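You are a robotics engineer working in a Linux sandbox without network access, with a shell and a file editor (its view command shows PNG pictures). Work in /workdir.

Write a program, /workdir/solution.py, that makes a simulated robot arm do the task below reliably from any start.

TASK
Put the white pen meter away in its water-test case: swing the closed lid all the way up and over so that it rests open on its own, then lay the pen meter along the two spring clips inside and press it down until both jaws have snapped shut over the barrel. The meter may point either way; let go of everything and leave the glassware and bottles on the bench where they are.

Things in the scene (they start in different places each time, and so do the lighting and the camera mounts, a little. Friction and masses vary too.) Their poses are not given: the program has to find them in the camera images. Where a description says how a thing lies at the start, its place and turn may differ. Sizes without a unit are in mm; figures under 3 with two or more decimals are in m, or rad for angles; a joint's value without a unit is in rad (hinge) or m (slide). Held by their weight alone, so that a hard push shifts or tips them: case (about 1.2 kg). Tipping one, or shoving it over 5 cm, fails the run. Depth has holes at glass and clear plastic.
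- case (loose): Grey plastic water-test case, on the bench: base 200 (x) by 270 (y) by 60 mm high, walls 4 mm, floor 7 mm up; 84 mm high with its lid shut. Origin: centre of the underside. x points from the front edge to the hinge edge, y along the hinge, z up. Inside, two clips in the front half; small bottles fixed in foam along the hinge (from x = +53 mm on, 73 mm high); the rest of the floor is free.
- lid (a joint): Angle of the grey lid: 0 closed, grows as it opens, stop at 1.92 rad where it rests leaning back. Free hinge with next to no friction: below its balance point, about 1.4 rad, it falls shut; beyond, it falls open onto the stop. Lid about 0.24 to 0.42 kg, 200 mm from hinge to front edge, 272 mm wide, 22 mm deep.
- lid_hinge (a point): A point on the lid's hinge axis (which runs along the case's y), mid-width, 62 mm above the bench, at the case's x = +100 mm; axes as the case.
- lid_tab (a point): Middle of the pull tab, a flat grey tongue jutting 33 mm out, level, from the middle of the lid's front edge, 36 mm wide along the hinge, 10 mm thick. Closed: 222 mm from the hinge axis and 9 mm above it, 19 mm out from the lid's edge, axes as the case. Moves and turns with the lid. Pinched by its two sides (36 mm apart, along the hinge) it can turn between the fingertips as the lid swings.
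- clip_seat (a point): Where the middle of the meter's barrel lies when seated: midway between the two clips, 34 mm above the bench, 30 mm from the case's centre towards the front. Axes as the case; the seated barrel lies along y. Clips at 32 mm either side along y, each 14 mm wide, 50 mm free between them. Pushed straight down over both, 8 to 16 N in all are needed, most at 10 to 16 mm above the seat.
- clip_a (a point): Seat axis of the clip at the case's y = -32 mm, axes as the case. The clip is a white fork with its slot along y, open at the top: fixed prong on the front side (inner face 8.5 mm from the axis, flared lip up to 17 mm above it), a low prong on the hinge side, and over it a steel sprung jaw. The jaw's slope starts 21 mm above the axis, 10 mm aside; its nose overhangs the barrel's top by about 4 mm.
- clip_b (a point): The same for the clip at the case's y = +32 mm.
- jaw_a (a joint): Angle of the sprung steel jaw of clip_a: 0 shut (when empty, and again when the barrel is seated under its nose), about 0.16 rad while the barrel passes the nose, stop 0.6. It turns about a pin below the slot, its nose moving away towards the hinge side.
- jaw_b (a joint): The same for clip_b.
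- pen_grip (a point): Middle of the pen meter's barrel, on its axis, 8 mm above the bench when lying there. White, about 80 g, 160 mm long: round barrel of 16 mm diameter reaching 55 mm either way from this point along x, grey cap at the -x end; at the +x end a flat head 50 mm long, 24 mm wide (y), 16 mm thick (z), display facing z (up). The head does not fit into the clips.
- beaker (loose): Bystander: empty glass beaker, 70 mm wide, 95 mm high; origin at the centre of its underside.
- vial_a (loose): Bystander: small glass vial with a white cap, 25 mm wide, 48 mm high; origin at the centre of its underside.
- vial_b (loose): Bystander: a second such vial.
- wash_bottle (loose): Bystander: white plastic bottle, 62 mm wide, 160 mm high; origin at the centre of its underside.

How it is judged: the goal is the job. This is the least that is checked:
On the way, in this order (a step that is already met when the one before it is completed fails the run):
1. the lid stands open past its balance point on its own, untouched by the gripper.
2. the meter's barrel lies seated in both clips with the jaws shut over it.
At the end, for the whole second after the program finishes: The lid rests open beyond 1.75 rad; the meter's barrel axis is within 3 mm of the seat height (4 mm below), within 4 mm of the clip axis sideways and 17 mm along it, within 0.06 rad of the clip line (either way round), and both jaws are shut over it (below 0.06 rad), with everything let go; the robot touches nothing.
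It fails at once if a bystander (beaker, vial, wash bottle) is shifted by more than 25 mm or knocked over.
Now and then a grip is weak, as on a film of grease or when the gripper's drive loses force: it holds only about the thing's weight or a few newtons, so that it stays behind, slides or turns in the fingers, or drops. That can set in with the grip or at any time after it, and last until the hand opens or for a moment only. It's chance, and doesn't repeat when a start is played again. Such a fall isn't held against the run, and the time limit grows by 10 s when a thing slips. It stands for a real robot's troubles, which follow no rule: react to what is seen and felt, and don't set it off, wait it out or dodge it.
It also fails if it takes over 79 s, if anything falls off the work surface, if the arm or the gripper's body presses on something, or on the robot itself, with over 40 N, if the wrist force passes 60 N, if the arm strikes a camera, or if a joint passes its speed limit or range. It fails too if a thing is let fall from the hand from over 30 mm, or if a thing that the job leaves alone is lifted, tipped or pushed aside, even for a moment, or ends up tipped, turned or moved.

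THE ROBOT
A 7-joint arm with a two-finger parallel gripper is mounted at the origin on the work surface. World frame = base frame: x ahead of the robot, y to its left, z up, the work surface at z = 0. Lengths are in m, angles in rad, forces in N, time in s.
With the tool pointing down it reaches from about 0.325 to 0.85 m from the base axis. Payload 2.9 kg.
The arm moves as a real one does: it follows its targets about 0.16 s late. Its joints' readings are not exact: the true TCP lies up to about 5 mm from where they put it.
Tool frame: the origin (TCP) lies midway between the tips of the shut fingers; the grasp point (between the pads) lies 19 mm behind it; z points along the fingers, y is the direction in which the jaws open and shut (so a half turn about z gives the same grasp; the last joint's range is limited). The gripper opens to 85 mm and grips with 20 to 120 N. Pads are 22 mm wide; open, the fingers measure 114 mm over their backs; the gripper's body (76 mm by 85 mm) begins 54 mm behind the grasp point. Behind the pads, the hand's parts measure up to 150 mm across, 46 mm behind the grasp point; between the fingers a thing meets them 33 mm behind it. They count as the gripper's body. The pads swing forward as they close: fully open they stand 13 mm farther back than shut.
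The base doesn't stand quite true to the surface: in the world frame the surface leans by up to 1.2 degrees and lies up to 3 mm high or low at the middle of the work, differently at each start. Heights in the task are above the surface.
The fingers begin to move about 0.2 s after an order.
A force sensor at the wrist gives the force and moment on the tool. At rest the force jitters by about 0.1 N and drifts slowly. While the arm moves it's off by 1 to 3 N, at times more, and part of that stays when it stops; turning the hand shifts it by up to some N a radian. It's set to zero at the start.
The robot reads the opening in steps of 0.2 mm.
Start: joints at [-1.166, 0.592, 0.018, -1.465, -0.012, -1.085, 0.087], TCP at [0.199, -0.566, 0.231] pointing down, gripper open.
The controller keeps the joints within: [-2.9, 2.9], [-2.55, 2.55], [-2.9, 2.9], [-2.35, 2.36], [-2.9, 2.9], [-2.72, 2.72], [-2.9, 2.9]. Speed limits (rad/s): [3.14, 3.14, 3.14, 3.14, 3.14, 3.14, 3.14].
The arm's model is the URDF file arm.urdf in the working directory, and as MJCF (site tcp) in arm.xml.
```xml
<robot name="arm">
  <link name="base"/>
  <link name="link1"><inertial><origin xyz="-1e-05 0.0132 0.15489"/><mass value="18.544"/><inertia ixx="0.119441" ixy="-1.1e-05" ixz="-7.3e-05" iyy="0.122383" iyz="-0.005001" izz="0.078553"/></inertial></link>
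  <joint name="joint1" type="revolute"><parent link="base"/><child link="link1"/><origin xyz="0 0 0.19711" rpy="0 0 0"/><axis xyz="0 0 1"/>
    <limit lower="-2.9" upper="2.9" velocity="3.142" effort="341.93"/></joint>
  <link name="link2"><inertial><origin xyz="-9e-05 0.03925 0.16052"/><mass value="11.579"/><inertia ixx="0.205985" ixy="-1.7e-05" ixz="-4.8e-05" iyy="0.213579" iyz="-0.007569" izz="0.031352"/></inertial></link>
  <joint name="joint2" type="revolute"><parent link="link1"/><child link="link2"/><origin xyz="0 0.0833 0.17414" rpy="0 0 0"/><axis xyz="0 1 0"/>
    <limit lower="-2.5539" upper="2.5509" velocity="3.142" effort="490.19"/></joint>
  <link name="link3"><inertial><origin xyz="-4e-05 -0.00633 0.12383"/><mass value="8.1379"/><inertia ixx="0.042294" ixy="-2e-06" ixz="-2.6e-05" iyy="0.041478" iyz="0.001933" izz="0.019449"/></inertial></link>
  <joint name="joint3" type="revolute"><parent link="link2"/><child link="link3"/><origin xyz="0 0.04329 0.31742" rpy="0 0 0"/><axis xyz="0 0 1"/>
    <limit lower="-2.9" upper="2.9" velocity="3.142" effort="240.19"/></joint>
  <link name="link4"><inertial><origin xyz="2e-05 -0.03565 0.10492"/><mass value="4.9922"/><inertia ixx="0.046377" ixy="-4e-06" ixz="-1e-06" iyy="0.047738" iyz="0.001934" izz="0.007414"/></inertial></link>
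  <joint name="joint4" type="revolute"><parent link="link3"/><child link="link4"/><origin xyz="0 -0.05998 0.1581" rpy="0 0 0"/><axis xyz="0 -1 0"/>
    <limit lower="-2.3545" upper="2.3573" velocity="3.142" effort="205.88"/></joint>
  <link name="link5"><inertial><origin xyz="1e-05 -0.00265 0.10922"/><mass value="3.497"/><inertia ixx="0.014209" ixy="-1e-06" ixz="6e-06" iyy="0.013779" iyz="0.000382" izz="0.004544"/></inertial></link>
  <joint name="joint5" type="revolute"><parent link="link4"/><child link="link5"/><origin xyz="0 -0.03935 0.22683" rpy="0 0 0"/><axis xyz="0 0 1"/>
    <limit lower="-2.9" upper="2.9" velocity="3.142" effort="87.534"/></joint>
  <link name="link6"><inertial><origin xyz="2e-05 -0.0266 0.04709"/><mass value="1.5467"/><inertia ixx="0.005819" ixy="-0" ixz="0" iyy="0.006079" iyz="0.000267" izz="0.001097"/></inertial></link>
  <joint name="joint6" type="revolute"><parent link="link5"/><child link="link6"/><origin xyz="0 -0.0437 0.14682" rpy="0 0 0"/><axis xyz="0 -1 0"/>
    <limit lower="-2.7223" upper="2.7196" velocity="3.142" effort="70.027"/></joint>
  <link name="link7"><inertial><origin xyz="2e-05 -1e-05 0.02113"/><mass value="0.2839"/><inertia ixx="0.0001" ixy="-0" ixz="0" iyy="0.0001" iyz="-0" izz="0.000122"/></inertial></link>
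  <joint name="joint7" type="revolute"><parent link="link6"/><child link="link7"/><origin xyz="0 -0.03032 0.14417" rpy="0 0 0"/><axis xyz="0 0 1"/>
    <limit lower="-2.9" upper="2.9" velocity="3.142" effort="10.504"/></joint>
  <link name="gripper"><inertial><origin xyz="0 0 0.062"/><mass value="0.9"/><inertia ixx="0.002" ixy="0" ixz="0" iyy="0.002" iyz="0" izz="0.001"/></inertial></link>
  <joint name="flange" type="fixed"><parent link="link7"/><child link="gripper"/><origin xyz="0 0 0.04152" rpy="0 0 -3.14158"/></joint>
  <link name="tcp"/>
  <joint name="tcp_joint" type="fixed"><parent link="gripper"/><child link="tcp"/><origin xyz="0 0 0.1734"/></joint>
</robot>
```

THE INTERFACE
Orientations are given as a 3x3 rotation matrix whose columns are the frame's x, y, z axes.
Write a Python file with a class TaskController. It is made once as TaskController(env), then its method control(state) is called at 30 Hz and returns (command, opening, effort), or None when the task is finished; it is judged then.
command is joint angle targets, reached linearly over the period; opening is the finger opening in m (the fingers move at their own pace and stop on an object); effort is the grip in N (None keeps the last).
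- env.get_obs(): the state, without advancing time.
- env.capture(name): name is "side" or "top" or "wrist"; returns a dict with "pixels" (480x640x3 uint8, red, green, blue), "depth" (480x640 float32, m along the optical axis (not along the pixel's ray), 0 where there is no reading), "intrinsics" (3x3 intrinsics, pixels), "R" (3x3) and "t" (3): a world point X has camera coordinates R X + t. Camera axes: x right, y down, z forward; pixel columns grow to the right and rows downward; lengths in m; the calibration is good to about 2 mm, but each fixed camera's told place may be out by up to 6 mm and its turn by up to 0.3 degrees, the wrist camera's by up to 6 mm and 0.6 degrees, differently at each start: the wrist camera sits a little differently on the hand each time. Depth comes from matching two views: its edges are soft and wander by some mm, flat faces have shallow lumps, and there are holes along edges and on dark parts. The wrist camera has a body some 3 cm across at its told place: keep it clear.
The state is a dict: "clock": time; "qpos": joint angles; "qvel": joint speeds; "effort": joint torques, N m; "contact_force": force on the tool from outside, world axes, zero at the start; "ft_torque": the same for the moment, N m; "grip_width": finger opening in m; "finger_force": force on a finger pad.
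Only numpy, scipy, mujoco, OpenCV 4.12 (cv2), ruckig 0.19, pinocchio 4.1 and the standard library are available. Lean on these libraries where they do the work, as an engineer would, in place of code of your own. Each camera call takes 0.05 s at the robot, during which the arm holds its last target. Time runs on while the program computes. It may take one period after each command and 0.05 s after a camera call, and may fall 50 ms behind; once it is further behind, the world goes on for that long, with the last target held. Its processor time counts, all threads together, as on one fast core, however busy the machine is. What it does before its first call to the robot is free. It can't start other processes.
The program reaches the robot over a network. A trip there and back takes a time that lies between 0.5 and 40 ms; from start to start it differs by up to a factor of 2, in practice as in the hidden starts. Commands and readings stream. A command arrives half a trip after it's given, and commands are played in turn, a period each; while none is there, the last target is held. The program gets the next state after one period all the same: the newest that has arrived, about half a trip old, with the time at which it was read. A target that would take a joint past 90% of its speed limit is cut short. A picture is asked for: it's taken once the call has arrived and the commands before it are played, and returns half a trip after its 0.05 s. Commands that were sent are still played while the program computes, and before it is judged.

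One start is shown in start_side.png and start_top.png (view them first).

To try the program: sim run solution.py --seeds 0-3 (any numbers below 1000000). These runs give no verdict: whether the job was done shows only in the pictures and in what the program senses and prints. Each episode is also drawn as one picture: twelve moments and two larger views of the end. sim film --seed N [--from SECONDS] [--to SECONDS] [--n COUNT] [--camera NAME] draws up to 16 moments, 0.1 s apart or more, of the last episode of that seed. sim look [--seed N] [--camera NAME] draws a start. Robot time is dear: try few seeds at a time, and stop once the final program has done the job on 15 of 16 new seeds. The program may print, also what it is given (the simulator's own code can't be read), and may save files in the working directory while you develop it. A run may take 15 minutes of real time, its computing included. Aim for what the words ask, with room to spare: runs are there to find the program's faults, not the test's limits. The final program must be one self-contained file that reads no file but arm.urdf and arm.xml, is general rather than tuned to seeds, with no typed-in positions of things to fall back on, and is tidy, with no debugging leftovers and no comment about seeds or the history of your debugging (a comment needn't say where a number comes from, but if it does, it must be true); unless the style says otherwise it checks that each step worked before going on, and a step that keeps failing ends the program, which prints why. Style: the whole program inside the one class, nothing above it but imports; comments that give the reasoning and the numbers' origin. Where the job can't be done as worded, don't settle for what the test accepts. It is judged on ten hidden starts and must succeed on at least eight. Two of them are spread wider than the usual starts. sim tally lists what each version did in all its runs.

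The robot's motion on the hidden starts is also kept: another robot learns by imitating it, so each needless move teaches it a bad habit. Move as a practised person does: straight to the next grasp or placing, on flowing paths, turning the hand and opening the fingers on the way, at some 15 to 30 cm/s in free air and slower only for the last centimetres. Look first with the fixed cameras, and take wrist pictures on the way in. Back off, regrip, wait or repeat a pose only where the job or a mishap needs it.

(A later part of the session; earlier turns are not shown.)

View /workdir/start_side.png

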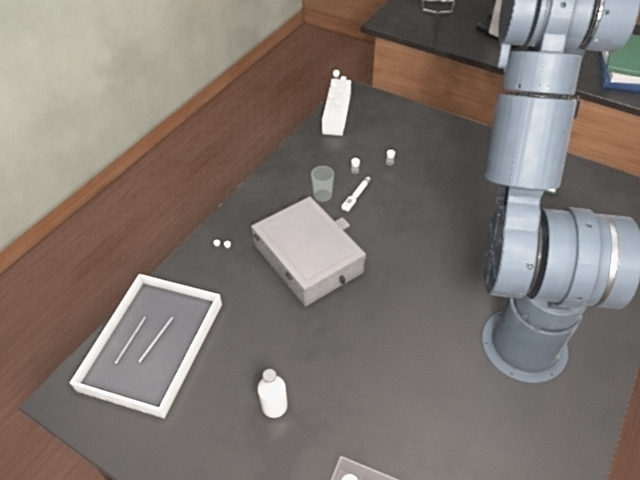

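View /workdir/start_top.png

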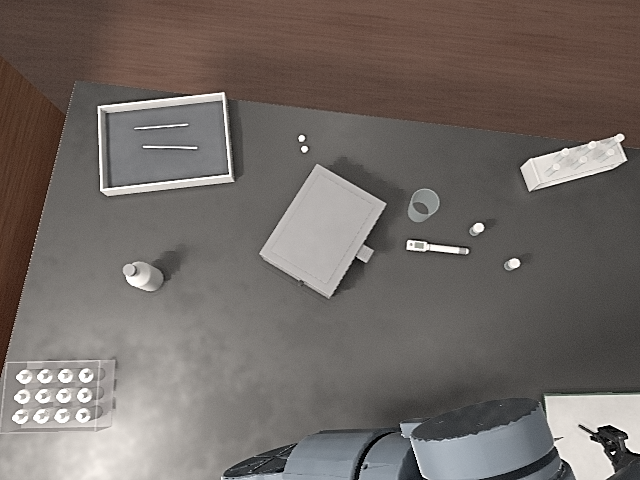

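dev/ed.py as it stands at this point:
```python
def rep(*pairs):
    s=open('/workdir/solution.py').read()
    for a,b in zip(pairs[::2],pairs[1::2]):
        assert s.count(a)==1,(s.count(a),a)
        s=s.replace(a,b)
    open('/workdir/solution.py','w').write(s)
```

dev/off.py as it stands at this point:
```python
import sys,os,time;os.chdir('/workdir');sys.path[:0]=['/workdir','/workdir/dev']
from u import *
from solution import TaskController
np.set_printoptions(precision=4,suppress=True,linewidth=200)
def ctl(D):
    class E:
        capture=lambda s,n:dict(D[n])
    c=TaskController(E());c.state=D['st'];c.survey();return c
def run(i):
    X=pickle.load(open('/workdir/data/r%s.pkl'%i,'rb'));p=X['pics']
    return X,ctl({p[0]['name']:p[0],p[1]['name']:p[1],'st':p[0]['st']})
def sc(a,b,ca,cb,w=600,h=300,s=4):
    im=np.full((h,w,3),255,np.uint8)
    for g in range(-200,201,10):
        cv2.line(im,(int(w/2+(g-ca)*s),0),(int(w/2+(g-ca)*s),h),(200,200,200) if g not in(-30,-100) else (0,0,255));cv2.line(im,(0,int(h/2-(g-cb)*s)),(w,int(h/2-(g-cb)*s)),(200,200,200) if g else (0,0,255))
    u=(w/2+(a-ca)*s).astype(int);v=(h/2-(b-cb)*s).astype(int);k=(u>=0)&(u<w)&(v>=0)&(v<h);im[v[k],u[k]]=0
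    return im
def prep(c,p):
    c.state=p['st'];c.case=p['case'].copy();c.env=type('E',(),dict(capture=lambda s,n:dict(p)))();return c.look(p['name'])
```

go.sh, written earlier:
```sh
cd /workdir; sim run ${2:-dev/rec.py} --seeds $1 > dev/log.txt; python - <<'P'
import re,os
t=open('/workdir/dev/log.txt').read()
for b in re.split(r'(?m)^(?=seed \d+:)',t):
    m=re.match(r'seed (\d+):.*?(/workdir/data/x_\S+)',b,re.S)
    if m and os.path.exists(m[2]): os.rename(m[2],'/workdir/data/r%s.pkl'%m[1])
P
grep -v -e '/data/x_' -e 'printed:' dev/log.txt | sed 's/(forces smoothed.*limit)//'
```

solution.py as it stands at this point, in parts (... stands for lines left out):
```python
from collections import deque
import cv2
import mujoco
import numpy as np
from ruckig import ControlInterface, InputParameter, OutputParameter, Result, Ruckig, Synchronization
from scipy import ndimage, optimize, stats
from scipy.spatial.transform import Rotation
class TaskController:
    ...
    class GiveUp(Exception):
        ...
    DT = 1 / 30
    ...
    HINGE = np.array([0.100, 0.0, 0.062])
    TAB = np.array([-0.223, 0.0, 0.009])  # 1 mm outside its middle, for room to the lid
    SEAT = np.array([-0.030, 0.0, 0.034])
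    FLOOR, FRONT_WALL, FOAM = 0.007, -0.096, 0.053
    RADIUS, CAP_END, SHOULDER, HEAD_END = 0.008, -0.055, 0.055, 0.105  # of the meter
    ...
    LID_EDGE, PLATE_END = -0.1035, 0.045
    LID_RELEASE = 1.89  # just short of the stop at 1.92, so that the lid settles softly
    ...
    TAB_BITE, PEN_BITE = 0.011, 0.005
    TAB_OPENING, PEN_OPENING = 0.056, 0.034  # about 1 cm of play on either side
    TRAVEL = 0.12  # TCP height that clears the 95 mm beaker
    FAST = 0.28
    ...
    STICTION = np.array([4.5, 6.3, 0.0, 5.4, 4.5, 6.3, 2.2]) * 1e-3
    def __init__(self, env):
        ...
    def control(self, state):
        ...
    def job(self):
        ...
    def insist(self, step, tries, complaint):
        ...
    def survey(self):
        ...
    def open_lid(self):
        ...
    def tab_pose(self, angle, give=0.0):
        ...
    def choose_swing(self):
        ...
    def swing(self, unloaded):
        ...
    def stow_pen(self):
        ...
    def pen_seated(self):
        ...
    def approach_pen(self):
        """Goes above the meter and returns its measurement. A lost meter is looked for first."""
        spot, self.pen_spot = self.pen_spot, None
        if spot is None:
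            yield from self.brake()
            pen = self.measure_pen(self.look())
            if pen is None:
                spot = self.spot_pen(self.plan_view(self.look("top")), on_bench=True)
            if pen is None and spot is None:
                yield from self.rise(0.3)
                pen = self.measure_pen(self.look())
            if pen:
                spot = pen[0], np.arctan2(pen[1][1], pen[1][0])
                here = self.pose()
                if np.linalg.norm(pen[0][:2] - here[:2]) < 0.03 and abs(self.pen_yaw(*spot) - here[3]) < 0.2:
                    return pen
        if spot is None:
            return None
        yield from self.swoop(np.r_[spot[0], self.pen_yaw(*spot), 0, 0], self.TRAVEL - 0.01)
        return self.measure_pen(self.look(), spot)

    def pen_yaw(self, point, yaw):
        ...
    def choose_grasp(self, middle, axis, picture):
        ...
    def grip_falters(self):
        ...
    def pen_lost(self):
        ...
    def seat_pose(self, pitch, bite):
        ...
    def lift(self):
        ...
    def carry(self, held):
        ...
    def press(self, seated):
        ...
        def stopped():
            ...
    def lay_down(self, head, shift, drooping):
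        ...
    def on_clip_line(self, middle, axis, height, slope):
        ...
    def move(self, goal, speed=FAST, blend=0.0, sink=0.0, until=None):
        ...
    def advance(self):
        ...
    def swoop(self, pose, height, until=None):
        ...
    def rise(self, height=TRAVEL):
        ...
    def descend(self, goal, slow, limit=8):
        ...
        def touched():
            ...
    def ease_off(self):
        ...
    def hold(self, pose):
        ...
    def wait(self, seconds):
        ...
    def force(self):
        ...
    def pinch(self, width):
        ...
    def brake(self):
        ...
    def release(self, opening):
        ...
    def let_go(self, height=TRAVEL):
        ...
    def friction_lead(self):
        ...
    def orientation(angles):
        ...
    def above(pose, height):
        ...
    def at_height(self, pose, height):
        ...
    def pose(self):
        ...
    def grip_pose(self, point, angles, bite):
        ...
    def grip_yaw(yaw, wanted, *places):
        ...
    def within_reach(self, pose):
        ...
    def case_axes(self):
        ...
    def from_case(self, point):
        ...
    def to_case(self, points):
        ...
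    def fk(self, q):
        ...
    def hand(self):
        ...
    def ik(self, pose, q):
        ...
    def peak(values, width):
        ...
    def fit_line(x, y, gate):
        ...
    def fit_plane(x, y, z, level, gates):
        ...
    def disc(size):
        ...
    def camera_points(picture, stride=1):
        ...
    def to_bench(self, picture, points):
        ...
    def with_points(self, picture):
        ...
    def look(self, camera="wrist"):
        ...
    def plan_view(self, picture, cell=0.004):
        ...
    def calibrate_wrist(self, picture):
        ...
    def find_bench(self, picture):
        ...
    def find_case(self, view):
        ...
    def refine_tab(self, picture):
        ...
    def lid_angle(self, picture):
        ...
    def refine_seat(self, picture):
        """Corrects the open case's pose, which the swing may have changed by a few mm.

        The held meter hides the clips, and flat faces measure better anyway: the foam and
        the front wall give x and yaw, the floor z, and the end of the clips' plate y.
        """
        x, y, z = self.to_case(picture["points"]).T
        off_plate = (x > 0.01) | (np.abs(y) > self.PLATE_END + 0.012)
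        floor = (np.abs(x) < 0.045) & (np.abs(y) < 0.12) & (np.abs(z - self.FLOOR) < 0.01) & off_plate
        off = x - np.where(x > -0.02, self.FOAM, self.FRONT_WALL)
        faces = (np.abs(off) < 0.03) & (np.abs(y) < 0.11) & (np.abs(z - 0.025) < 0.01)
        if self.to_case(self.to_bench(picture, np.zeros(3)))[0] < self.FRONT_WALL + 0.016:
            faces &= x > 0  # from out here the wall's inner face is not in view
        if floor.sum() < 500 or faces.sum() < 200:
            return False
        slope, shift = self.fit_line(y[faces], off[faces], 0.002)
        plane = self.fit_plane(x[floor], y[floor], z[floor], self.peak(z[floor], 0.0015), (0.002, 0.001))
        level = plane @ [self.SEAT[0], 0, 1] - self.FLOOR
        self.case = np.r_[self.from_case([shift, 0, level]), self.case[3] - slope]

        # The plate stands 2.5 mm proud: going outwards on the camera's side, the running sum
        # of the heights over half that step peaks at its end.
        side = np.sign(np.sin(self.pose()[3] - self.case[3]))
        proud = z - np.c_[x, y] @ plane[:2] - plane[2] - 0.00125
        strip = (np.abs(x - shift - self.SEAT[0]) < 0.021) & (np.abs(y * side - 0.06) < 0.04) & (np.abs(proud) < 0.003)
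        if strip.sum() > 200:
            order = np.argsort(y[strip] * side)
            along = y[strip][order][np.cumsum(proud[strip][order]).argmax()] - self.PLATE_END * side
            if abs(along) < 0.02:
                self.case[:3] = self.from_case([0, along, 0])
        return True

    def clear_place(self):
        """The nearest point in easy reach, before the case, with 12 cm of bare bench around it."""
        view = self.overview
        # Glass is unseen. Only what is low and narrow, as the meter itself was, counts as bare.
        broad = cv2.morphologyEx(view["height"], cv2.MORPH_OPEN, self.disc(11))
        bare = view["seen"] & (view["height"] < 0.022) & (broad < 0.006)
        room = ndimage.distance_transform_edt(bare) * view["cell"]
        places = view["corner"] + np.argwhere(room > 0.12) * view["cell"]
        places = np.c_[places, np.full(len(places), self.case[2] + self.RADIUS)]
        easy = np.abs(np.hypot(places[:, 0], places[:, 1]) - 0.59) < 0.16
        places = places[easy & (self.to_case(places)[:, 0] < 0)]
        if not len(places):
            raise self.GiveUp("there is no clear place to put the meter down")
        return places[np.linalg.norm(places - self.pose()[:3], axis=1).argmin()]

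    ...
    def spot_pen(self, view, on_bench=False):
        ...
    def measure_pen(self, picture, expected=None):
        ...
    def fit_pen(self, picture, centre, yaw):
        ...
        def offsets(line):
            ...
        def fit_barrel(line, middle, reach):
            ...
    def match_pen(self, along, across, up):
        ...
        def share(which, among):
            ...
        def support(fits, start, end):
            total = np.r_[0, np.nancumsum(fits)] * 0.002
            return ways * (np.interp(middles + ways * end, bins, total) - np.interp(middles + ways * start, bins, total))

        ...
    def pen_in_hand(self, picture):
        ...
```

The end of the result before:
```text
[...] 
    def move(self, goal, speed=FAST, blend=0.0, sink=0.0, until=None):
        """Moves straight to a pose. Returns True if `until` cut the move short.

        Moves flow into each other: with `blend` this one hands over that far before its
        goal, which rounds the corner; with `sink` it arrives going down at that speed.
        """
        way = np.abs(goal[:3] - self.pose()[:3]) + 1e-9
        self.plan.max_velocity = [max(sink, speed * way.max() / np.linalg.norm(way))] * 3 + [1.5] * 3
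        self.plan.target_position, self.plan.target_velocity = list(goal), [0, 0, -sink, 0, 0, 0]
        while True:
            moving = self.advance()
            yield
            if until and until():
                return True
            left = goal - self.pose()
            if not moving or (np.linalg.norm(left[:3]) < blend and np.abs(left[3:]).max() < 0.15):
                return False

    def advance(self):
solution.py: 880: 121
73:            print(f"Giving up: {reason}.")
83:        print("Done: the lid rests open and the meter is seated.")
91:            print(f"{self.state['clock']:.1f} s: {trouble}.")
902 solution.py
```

```bash
cd /workdir; python - <<'E'
import sys;sys.path.insert(0,'dev')
from ed import rep
rep('''                here = self.pose()
                if np.linalg.norm(pen[0][:2] - here[:2]) < 0.03 and abs(self.pen_yaw(*spot) - here[3]) < 0.2:
                    return pen
''','''                gap = np.r_[pen[0], self.pen_yaw(*spot)] - self.pose()[:4]
                if np.all(np.abs(gap) < [0.025, 0.025, 0.15, 0.2]):  # right above it already
                    return pen
''','''            return ways * (np.interp(middles + ways * end, bins, total) - np.interp(middles + ways * start, bins, total))
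''','''            first, last = (np.interp(middles + ways * place, bins, total) for place in (start, end))
            return ways * (last - first)
''')
E
grep -o "def [a-z_]*" solution.py | sort | uniq -d; for n in $(grep -oP "^    def \K\w+" solution.py); do [ $(grep -c "\.$n\b" solution.py) = 0 ] && echo unused $n; done; sed -n 400,500p solution.py; sim run solution.py --seeds 1000-1007 | sed 's/(forces smoothed.*limit)//'
```

```text
unused __init__
unused control
    def advance(self):
        result = self.otg.update(self.plan, self.next)
        self.next.pass_to_input(self.plan)
        self.q = self.ik(self.pose(), self.q)
        return result == Result.Working

    def swoop(self, pose, height, until=None):
        """Flies to a height over a pose, curving into the descent: the moment for a picture."""
        return (yield from self.move(self.at_height(pose, height), sink=0.13, until=until))

    def rise(self, height=TRAVEL):
        yield from self.move(self.at_height(self.pose(), height))

    def descend(self, goal, slow, limit=8):
        """Goes down to a pose, the last 12 mm slowly. Returns True if something was in the way.

        The usual force limit is well above the 3 N by which the moving sensor errs.
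        """
        unloaded = self.force()

        def touched():
            return (self.state["contact_force"] - unloaded)[2] > limit

        if ((yield from self.move(self.above(goal, 0.012), sink=slow, until=touched))
                or (yield from self.move(goal, slow, until=touched))):
            self.ease_off()
            return True
        return False

    def ease_off(self):
        """Takes the target, which runs ahead of the arm, back to the arm's real height."""
        self.hold(np.r_[self.pose()[:2], self.hand()[0][2], self.pose()[3:]])

    def hold(self, pose):
        self.plan.current_position = list(pose)
        self.plan.current_velocity = self.plan.current_acceleration = [0.0] * 6
        self.q = self.ik(pose, self.q)

    def wait(self, seconds):
        for _ in range(round(seconds / self.DT)):
            yield

    def force(self):
        return np.mean(self.forces, axis=0)

    def pinch(self, width):
        """Closes the fingers. Returns whether they stopped on a thing of that width.

        They start about as late as the arm arrives, so there is no need to wait for it.
        """
        self.opening = 0.0
        for _ in range(30):
            before = self.state["grip_width"]
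            yield
            if before < width + 0.004 and abs(self.state["grip_width"] - before) < 0.0005:
                break
        return abs(self.state["grip_width"] - width) < 0.004

    def brake(self):
        self.plan.control_interface, self.plan.target_velocity = ControlInterface.Velocity, [0.0] * 6
        while self.advance():
            yield
        self.plan.control_interface = ControlInterface.Position

    def release(self, opening):
        self.opening = opening
        yield from self.brake()
        for _ in range(45):
            yield
            if self.state["grip_width"] > opening - 0.008:
                return
        raise self.GiveUp("the fingers do not open")

    def let_go(self, height=TRAVEL):
        yield from self.release(self.PEN_OPENING)
        yield from self.rise(height)

    def friction_lead(self):
        """Offset of the joint targets that carries each joint through its friction.

        A reversing joint sticks for some 10 mrad, about 6 mm at the hand. The lead fades as
        the servo's integrator takes over, which (from logged motion) has a time constant of
        0.25 s and pauses while any joint is faster than roughly 0.3 rad/s.
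        """
        step, self.q_before = self.q - self.q_before, self.q
        self.direction = np.clip(self.direction + step / 0.001, -1, 1)
        lead = self.STICTION * self.direction - self.absorbed
        if np.abs(step).max() < 0.3 * self.DT:
            self.absorbed += lead * self.DT / 0.25
        return lead

    # ------------------------------------------------------------- frames and kinematics

    @staticmethod
    def orientation(angles):
        return Rotation.from_euler("ZYX", angles).as_matrix() * [1, -1, -1]

    @staticmethod
    def above(pose, height):
        return pose + [0, 0, height, 0, 0, 0]

seed 1000: ran (18.27 s)
  peaks : {'wrist_N': 12.74, 'joint_speed': 0.3}
  printed:
    Done: the lid rests open and the meter is seated.
seed 1001: ran (20.02 s)
  peaks : {'wrist_N': 13.74, 'joint_speed': 0.29}
  printed:
    12.2 s: the meter slipped out of the fingers.
    Done: the lid rests open and the meter is seated.
seed 1002: ran (29.92 s)
  peaks : {'wrist_N': 41.83, 'joint_speed': 0.63}
  printed:
    15.3 s: the meter is not down in both clips.
    21.8 s: the meter lay where its middle could not be gripped.
    Done: the lid rests open and the meter is seated.
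seed 1003: ran (17.57 s)
  peaks : {'wrist_N': 15.01, 'joint_speed': 0.41}
  printed:
    Done: the lid rests open and the meter is seated.
seed 1004: ran (16.82 s)
  peaks : {'wrist_N': 10.73, 'joint_speed': 0.34}
  printed:
    Done: the lid rests open and the meter is seated.
seed 1005: ran (17.27 s)
  peaks : {'wrist_N': 13.31, 'joint_speed': 0.34}
  printed:
    Done: the lid rests open and the meter is seated.
seed 1006: ran (17.67 s)
  peaks : {'wrist_N': 12.88, 'joint_speed': 0.45}
  printed:
    Done: the lid rests open and the meter is seated.
seed 1007: ran (17.41 s)
  peaks : {'wrist_N': 12.77, 'joint_speed': 0.29}
  printed:
    Done: the lid rests open and the meter is seated.
seed 1000 drawn, picture: /workdir/pics/film_60_1000.png
seed 1001 drawn, picture: /workdir/pics/film_60_1001.png
seed 1002 drawn, picture: /workdir/pics/film_60_1002.png
seed 1003 drawn, picture: /workdir/pics/film_60_1003.png
seed 1004 drawn, picture: /workdir/pics/film_60_1004.png
seed 1005 drawn, picture: /workdir/pics/film_60_1005.png
seed 1006 drawn, picture: /workdir/pics/film_60_1006.png
seed 1007 drawn, picture: /workdir/pics/film_60_1007.png
8 run
```

```bash
cd /workdir; a=$(sim film --seed 1002 --from 12.4 --to 15.4 --n 16 --camera wrist | awk '{print $2}'); cp $a dev/a.png; b=$(sim film --seed 1002 --from 15.6 --to 22 --n 16 --camera wrist| awk '{print $2}'); cp $b dev/b.png
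```

View /workdir/dev/a.png

View /workdir/dev/b.png

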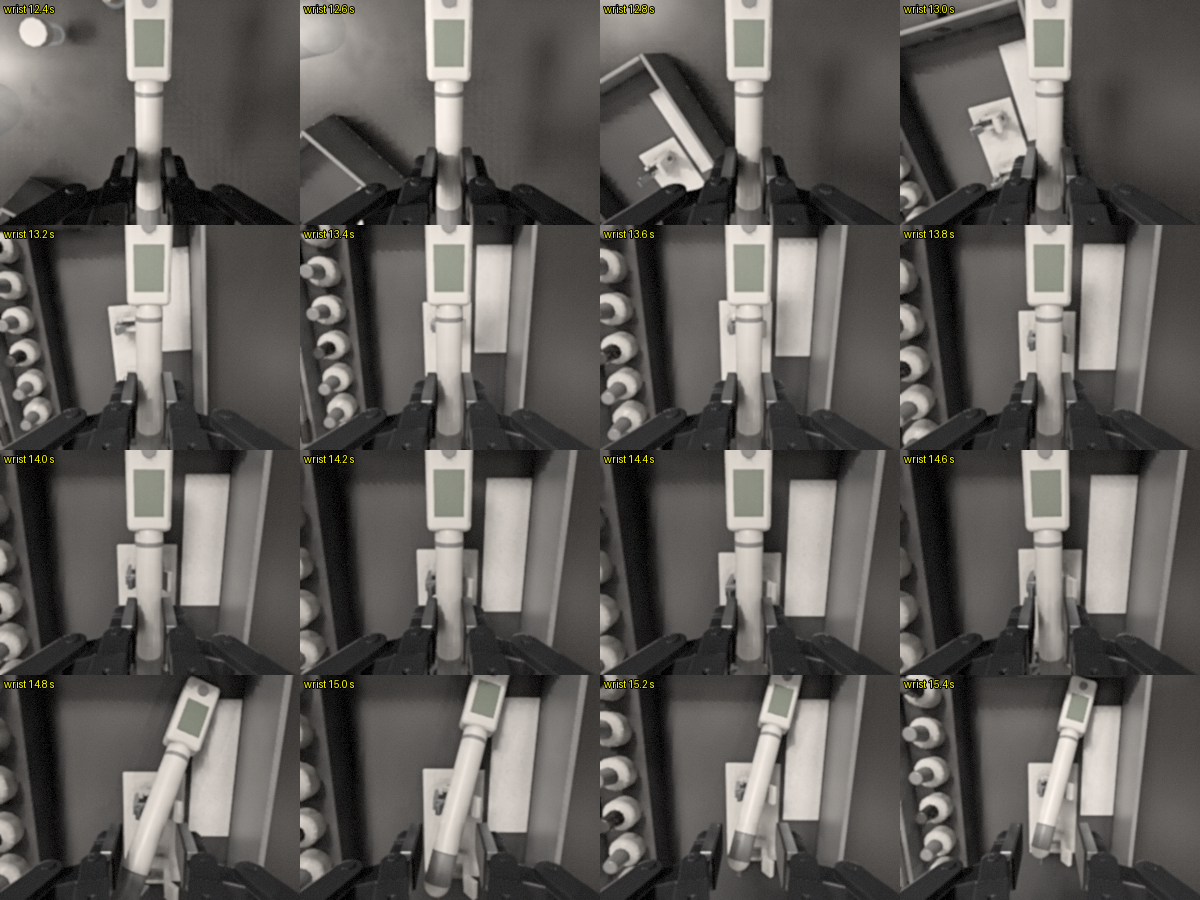

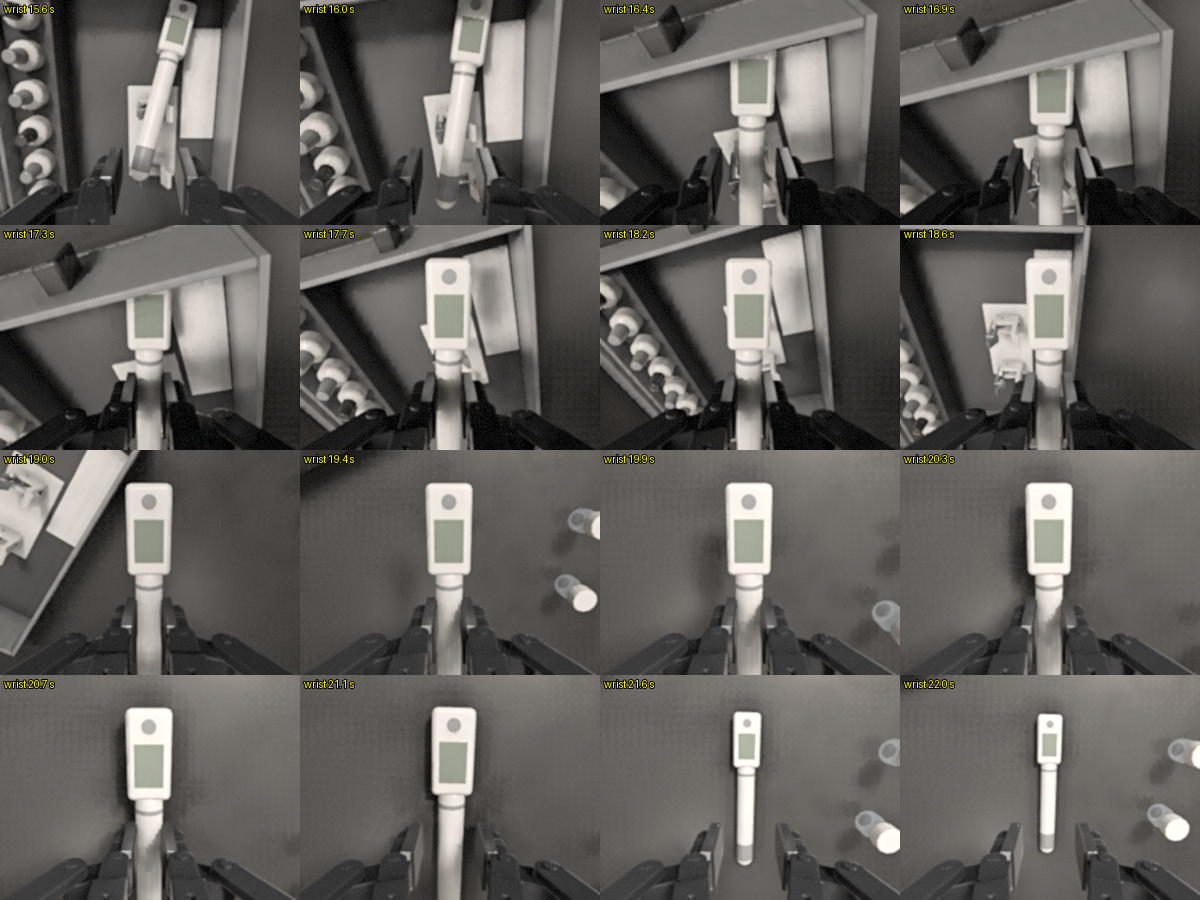

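```bash
cd /workdir; sh dev/go.sh 1002 | head -12; cat > dev/seatchk.py <<'E'
from off import *
import glob,re
np.set_printoptions(precision=1)
for f in sorted(glob.glob('data/r*.pkl')):
    sd=re.search(r'r(\d+)',f)[1];X,c=run(sd);o=[]
    for P in X['pics'][5:]:
        if P['name']!='wrist':continue
        l=min(X['log'],key=lambda l:abs(l['clock']-P['st']['clock']));p=prep(c,P)
        if np.linalg.norm(c.to_case(l['pose'][:3])[:2]-c.SEAT[:2])>.02: continue
        c.plan.current_position=list(l['pose']);r=[]
        for dy in(0,.008,-.008):
            c.case=P['case'].copy();c.case[:3]=c.from_case([0,dy,0]);c.refine_seat(p);r.append(-c.to_case(P['case'][:3])[1]*1000)
        o.append(('H' if P['st']['grip_width']<.02 else 'e')+str(np.array(r)))
    print(sd,*o)
E
python dev/seatchk.py > dev/before.txt; python - <<'E'
s=open('solution.py').read()
i=s.index("        # The plate stands 2.5");j=s.index("    def clear_place")
s=s[:i]+'''        # The plate stands 2.5 mm proud: going outwards on the camera's side, the running sum
        # of the heights over half that step peaks at its end. The meter often hides that end,
        # so it counts only if the step itself is seen; y has 14 mm of play in any case.
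        side = np.sign(np.sin(self.pose()[3] - self.case[3]))
        out, proud = y * side - self.PLATE_END, z - np.c_[x, y] @ plane[:2] - plane[2] - 0.00125
        strip = (np.abs(x - shift - self.SEAT[0]) < 0.021) & (np.abs(out) < 0.03) & (np.abs(proud) < 0.003)
        strip &= picture["solid"]
        if strip.sum() > 200:
            order = np.argsort(out[strip])
            out, proud = out[strip][order], proud[strip][order]
            end = out[np.cumsum(proud).argmax()]
            on, past = (proud[np.abs(out - end - offset) < 0.002] > 0 for offset in (-0.003, 0.003))
            if min(len(on), len(past)) > 30 and on.mean() > 0.85 and past.mean() < 0.15:
                self.case[:3] = self.from_case([0, end * side, 0])
        return True

'''+s[j:]
open('solution.py','w').write(s)
E
python dev/seatchk.py > dev/after.txt; paste -d'\n' dev/before.txt dev/after.txt
```

```text
seed 1002: ran (29.98 s, 0.06 s of it while the program computed)
  peaks : {'wrist_N': 41.83, 'joint_speed': 0.63}
    lid 1.86 [np.float64(0.0), np.float64(0.0)] -3.1
    pen [-283.   -63.8  -26.3 -956.5 -291.3  -18.9]
    grasp (0.005, 0.034)
    held [-17.1   4.5]
    held [-19.3   4.5]
    seat True [  1.7 -15.6   0.6   0.8]
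    seat True [-4.7 12.7 -0.2 -7.7]
    pen [   0.1  -27.3   18.6 -246.7 -879.1 -407.9]
    15.3 s: the meter is not down in both clips.
    grasp (0.03, 0.034)
0 H[-0.8 -0.8 -0.8] e[ 0.1 -0.9  0.1]
0 H[-0.8 -0.8 -0.8] e[0.2 0.2 0.2]
1 H[4.8 3.9 4.8] e[-1.1 -1.1 -1.1]
1 H[4.8 4.8 4.8] e[ 0.  8. -8.]
10 H[-0.6 -0.6 -0.6] e[1.4 1.4 1.4]
10 H[-0.6 -0.6 -0.6] e[1.4 1.4 1.4]
1002 H[-15.6   8.  -11. ] e[12.7 12.7 -8. ] H[ 0.  8. -8.] e[2.1 2.1 2.1]
1002 H[-0.  8. -8.] e[-0.  8. -8.] H[ 0.  8. -8.] e[ 0.  8. -8.]
1015 H[-1.3 -1.3 -1.3] e[0.3 0.3 0.3]
1015 H[-1.3 -1.3 -1.3] e[ 0.  8. -8.]
1016 H[0.9 0.9 0.9] e[-1.2 -1.2 -1.2]
1016 H[0.  0.9 0.9] e[ 0.  8. -8.]
1017 H[-1.6 -1.6 -1.6] e[0.1 0.1 0.1] e[-0.5 -0.5 -0.5]
1017 H[ 0.  8. -8.] e[ 0.  8. -8.] e[ 0.  8. -8.]
11 H[6.3 6.3 6.3] e[0.3 0.3 0.3]
11 H[6.3 6.3 6.3] e[0.3 0.3 0.3]
12 H[6.1 6.1 6. ] e[-0. -0. -0.]
12 H[6.1 6.1 6. ] e[ 0.  8. -8.]
13 H[4.8 4.8 4.8] e[0.8 0.8 0.8]
13 H[ 4.8  4.8 -7.8] e[ 0.  8. -8.]
14 H[-2.9 -2.9 -2.9] e[-1.7 -1.7 -1.7]
14 H[-0.1  7.9 -8.1] e[-0.  8. -8.]
15 H[-1.3 -1.3 -1.3] e[0.3 0.3 0.3]
15 H[-1.3 -1.3 -1.3] e[ 0.  8. -8.]
16 H[0.9 0.9 0.9] e[-1.2 -1.2 -1.2]
16 H[0.  0.9 0.9] e[ 0.  8. -8.]
17 H[-1.8 -1.8 -1.8] e[0.6 0.6 0.6] e[0.8 0.8 0.8]
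17 H[-1.8 -1.8 -1.8] e[-0.  8. -8.] e[0.8 0.8 0.8]
18 H[-0.  8. -8.] e[-0.6 -0.6 -0.6]
18 H[-0.  8. -8.] e[-0.6 -0.6 -0.6]
19 e[-2.2 -2.2 -2.2] e[-1.5 -1.6 -1.9]
19 e[-0.  8. -8.] e[ 0.5  8.3 -7.8]
2 H[0.3 0.3 0.9] e[0.6 0.6 0.6]
2 H[-0.  8. -8.] e[0.7 0.7 0.7]
20 H[-0.  8. -8.] e[-1.8 -1.8 -1.8] e[-0.6 -0.6 -0.6]
20 H[-0.  8. -8.] e[ 0.  8. -8.] e[-0.   0.4 -8. ]
21 H[-0.  8. -8.] e[1.1 1.1 1.1]
21 H[-0.  8. -8.] e[1.2 1.2 1.2]
3 H[-0.1 -0.1 -0.1] e[-1. -1. -1.]
3 H[-0.1 -0.1 -0.1] e[-0.9 -0.9 -0.9]
4 H[ 0.   8.  -0.7] e[-0.6 -0.6 -0.6]
4 H[ 0.  8. -8.] e[-0.  8. -8.]
5 H[-0.9 -0.9 -0.9] e[-0.2 -0.2 -0.2]
5 H[-0.9 -0.9 -0.9] e[-0.2 -0.2 -0.2]
6 H[0.2 0.2 0.2] e[-0.1 -0.1 -0.1] e[0.1 0.1 0.1]
6 H[-0.  8. -8.] e[-0.1 -0.1 -0.1] e[0.1 0.1 0.1]
7 H[7.2 7.2 7.2] e[-0.3 -0.3 -0.3]
7 H[7.2 7.2 7.2] e[-0.3 -0.3 -0.3]
8 H[1. 1. 1.] e[-0.2 -0.2 -0.2]
8 H[1. 1. 1.] e[ 0.  8. -8.]
9 H[2.3 2.3 2.3] e[0.3 0.3 0.3]
9 H[2.3 2.3 2.3] e[-0.  8. -8.]
```

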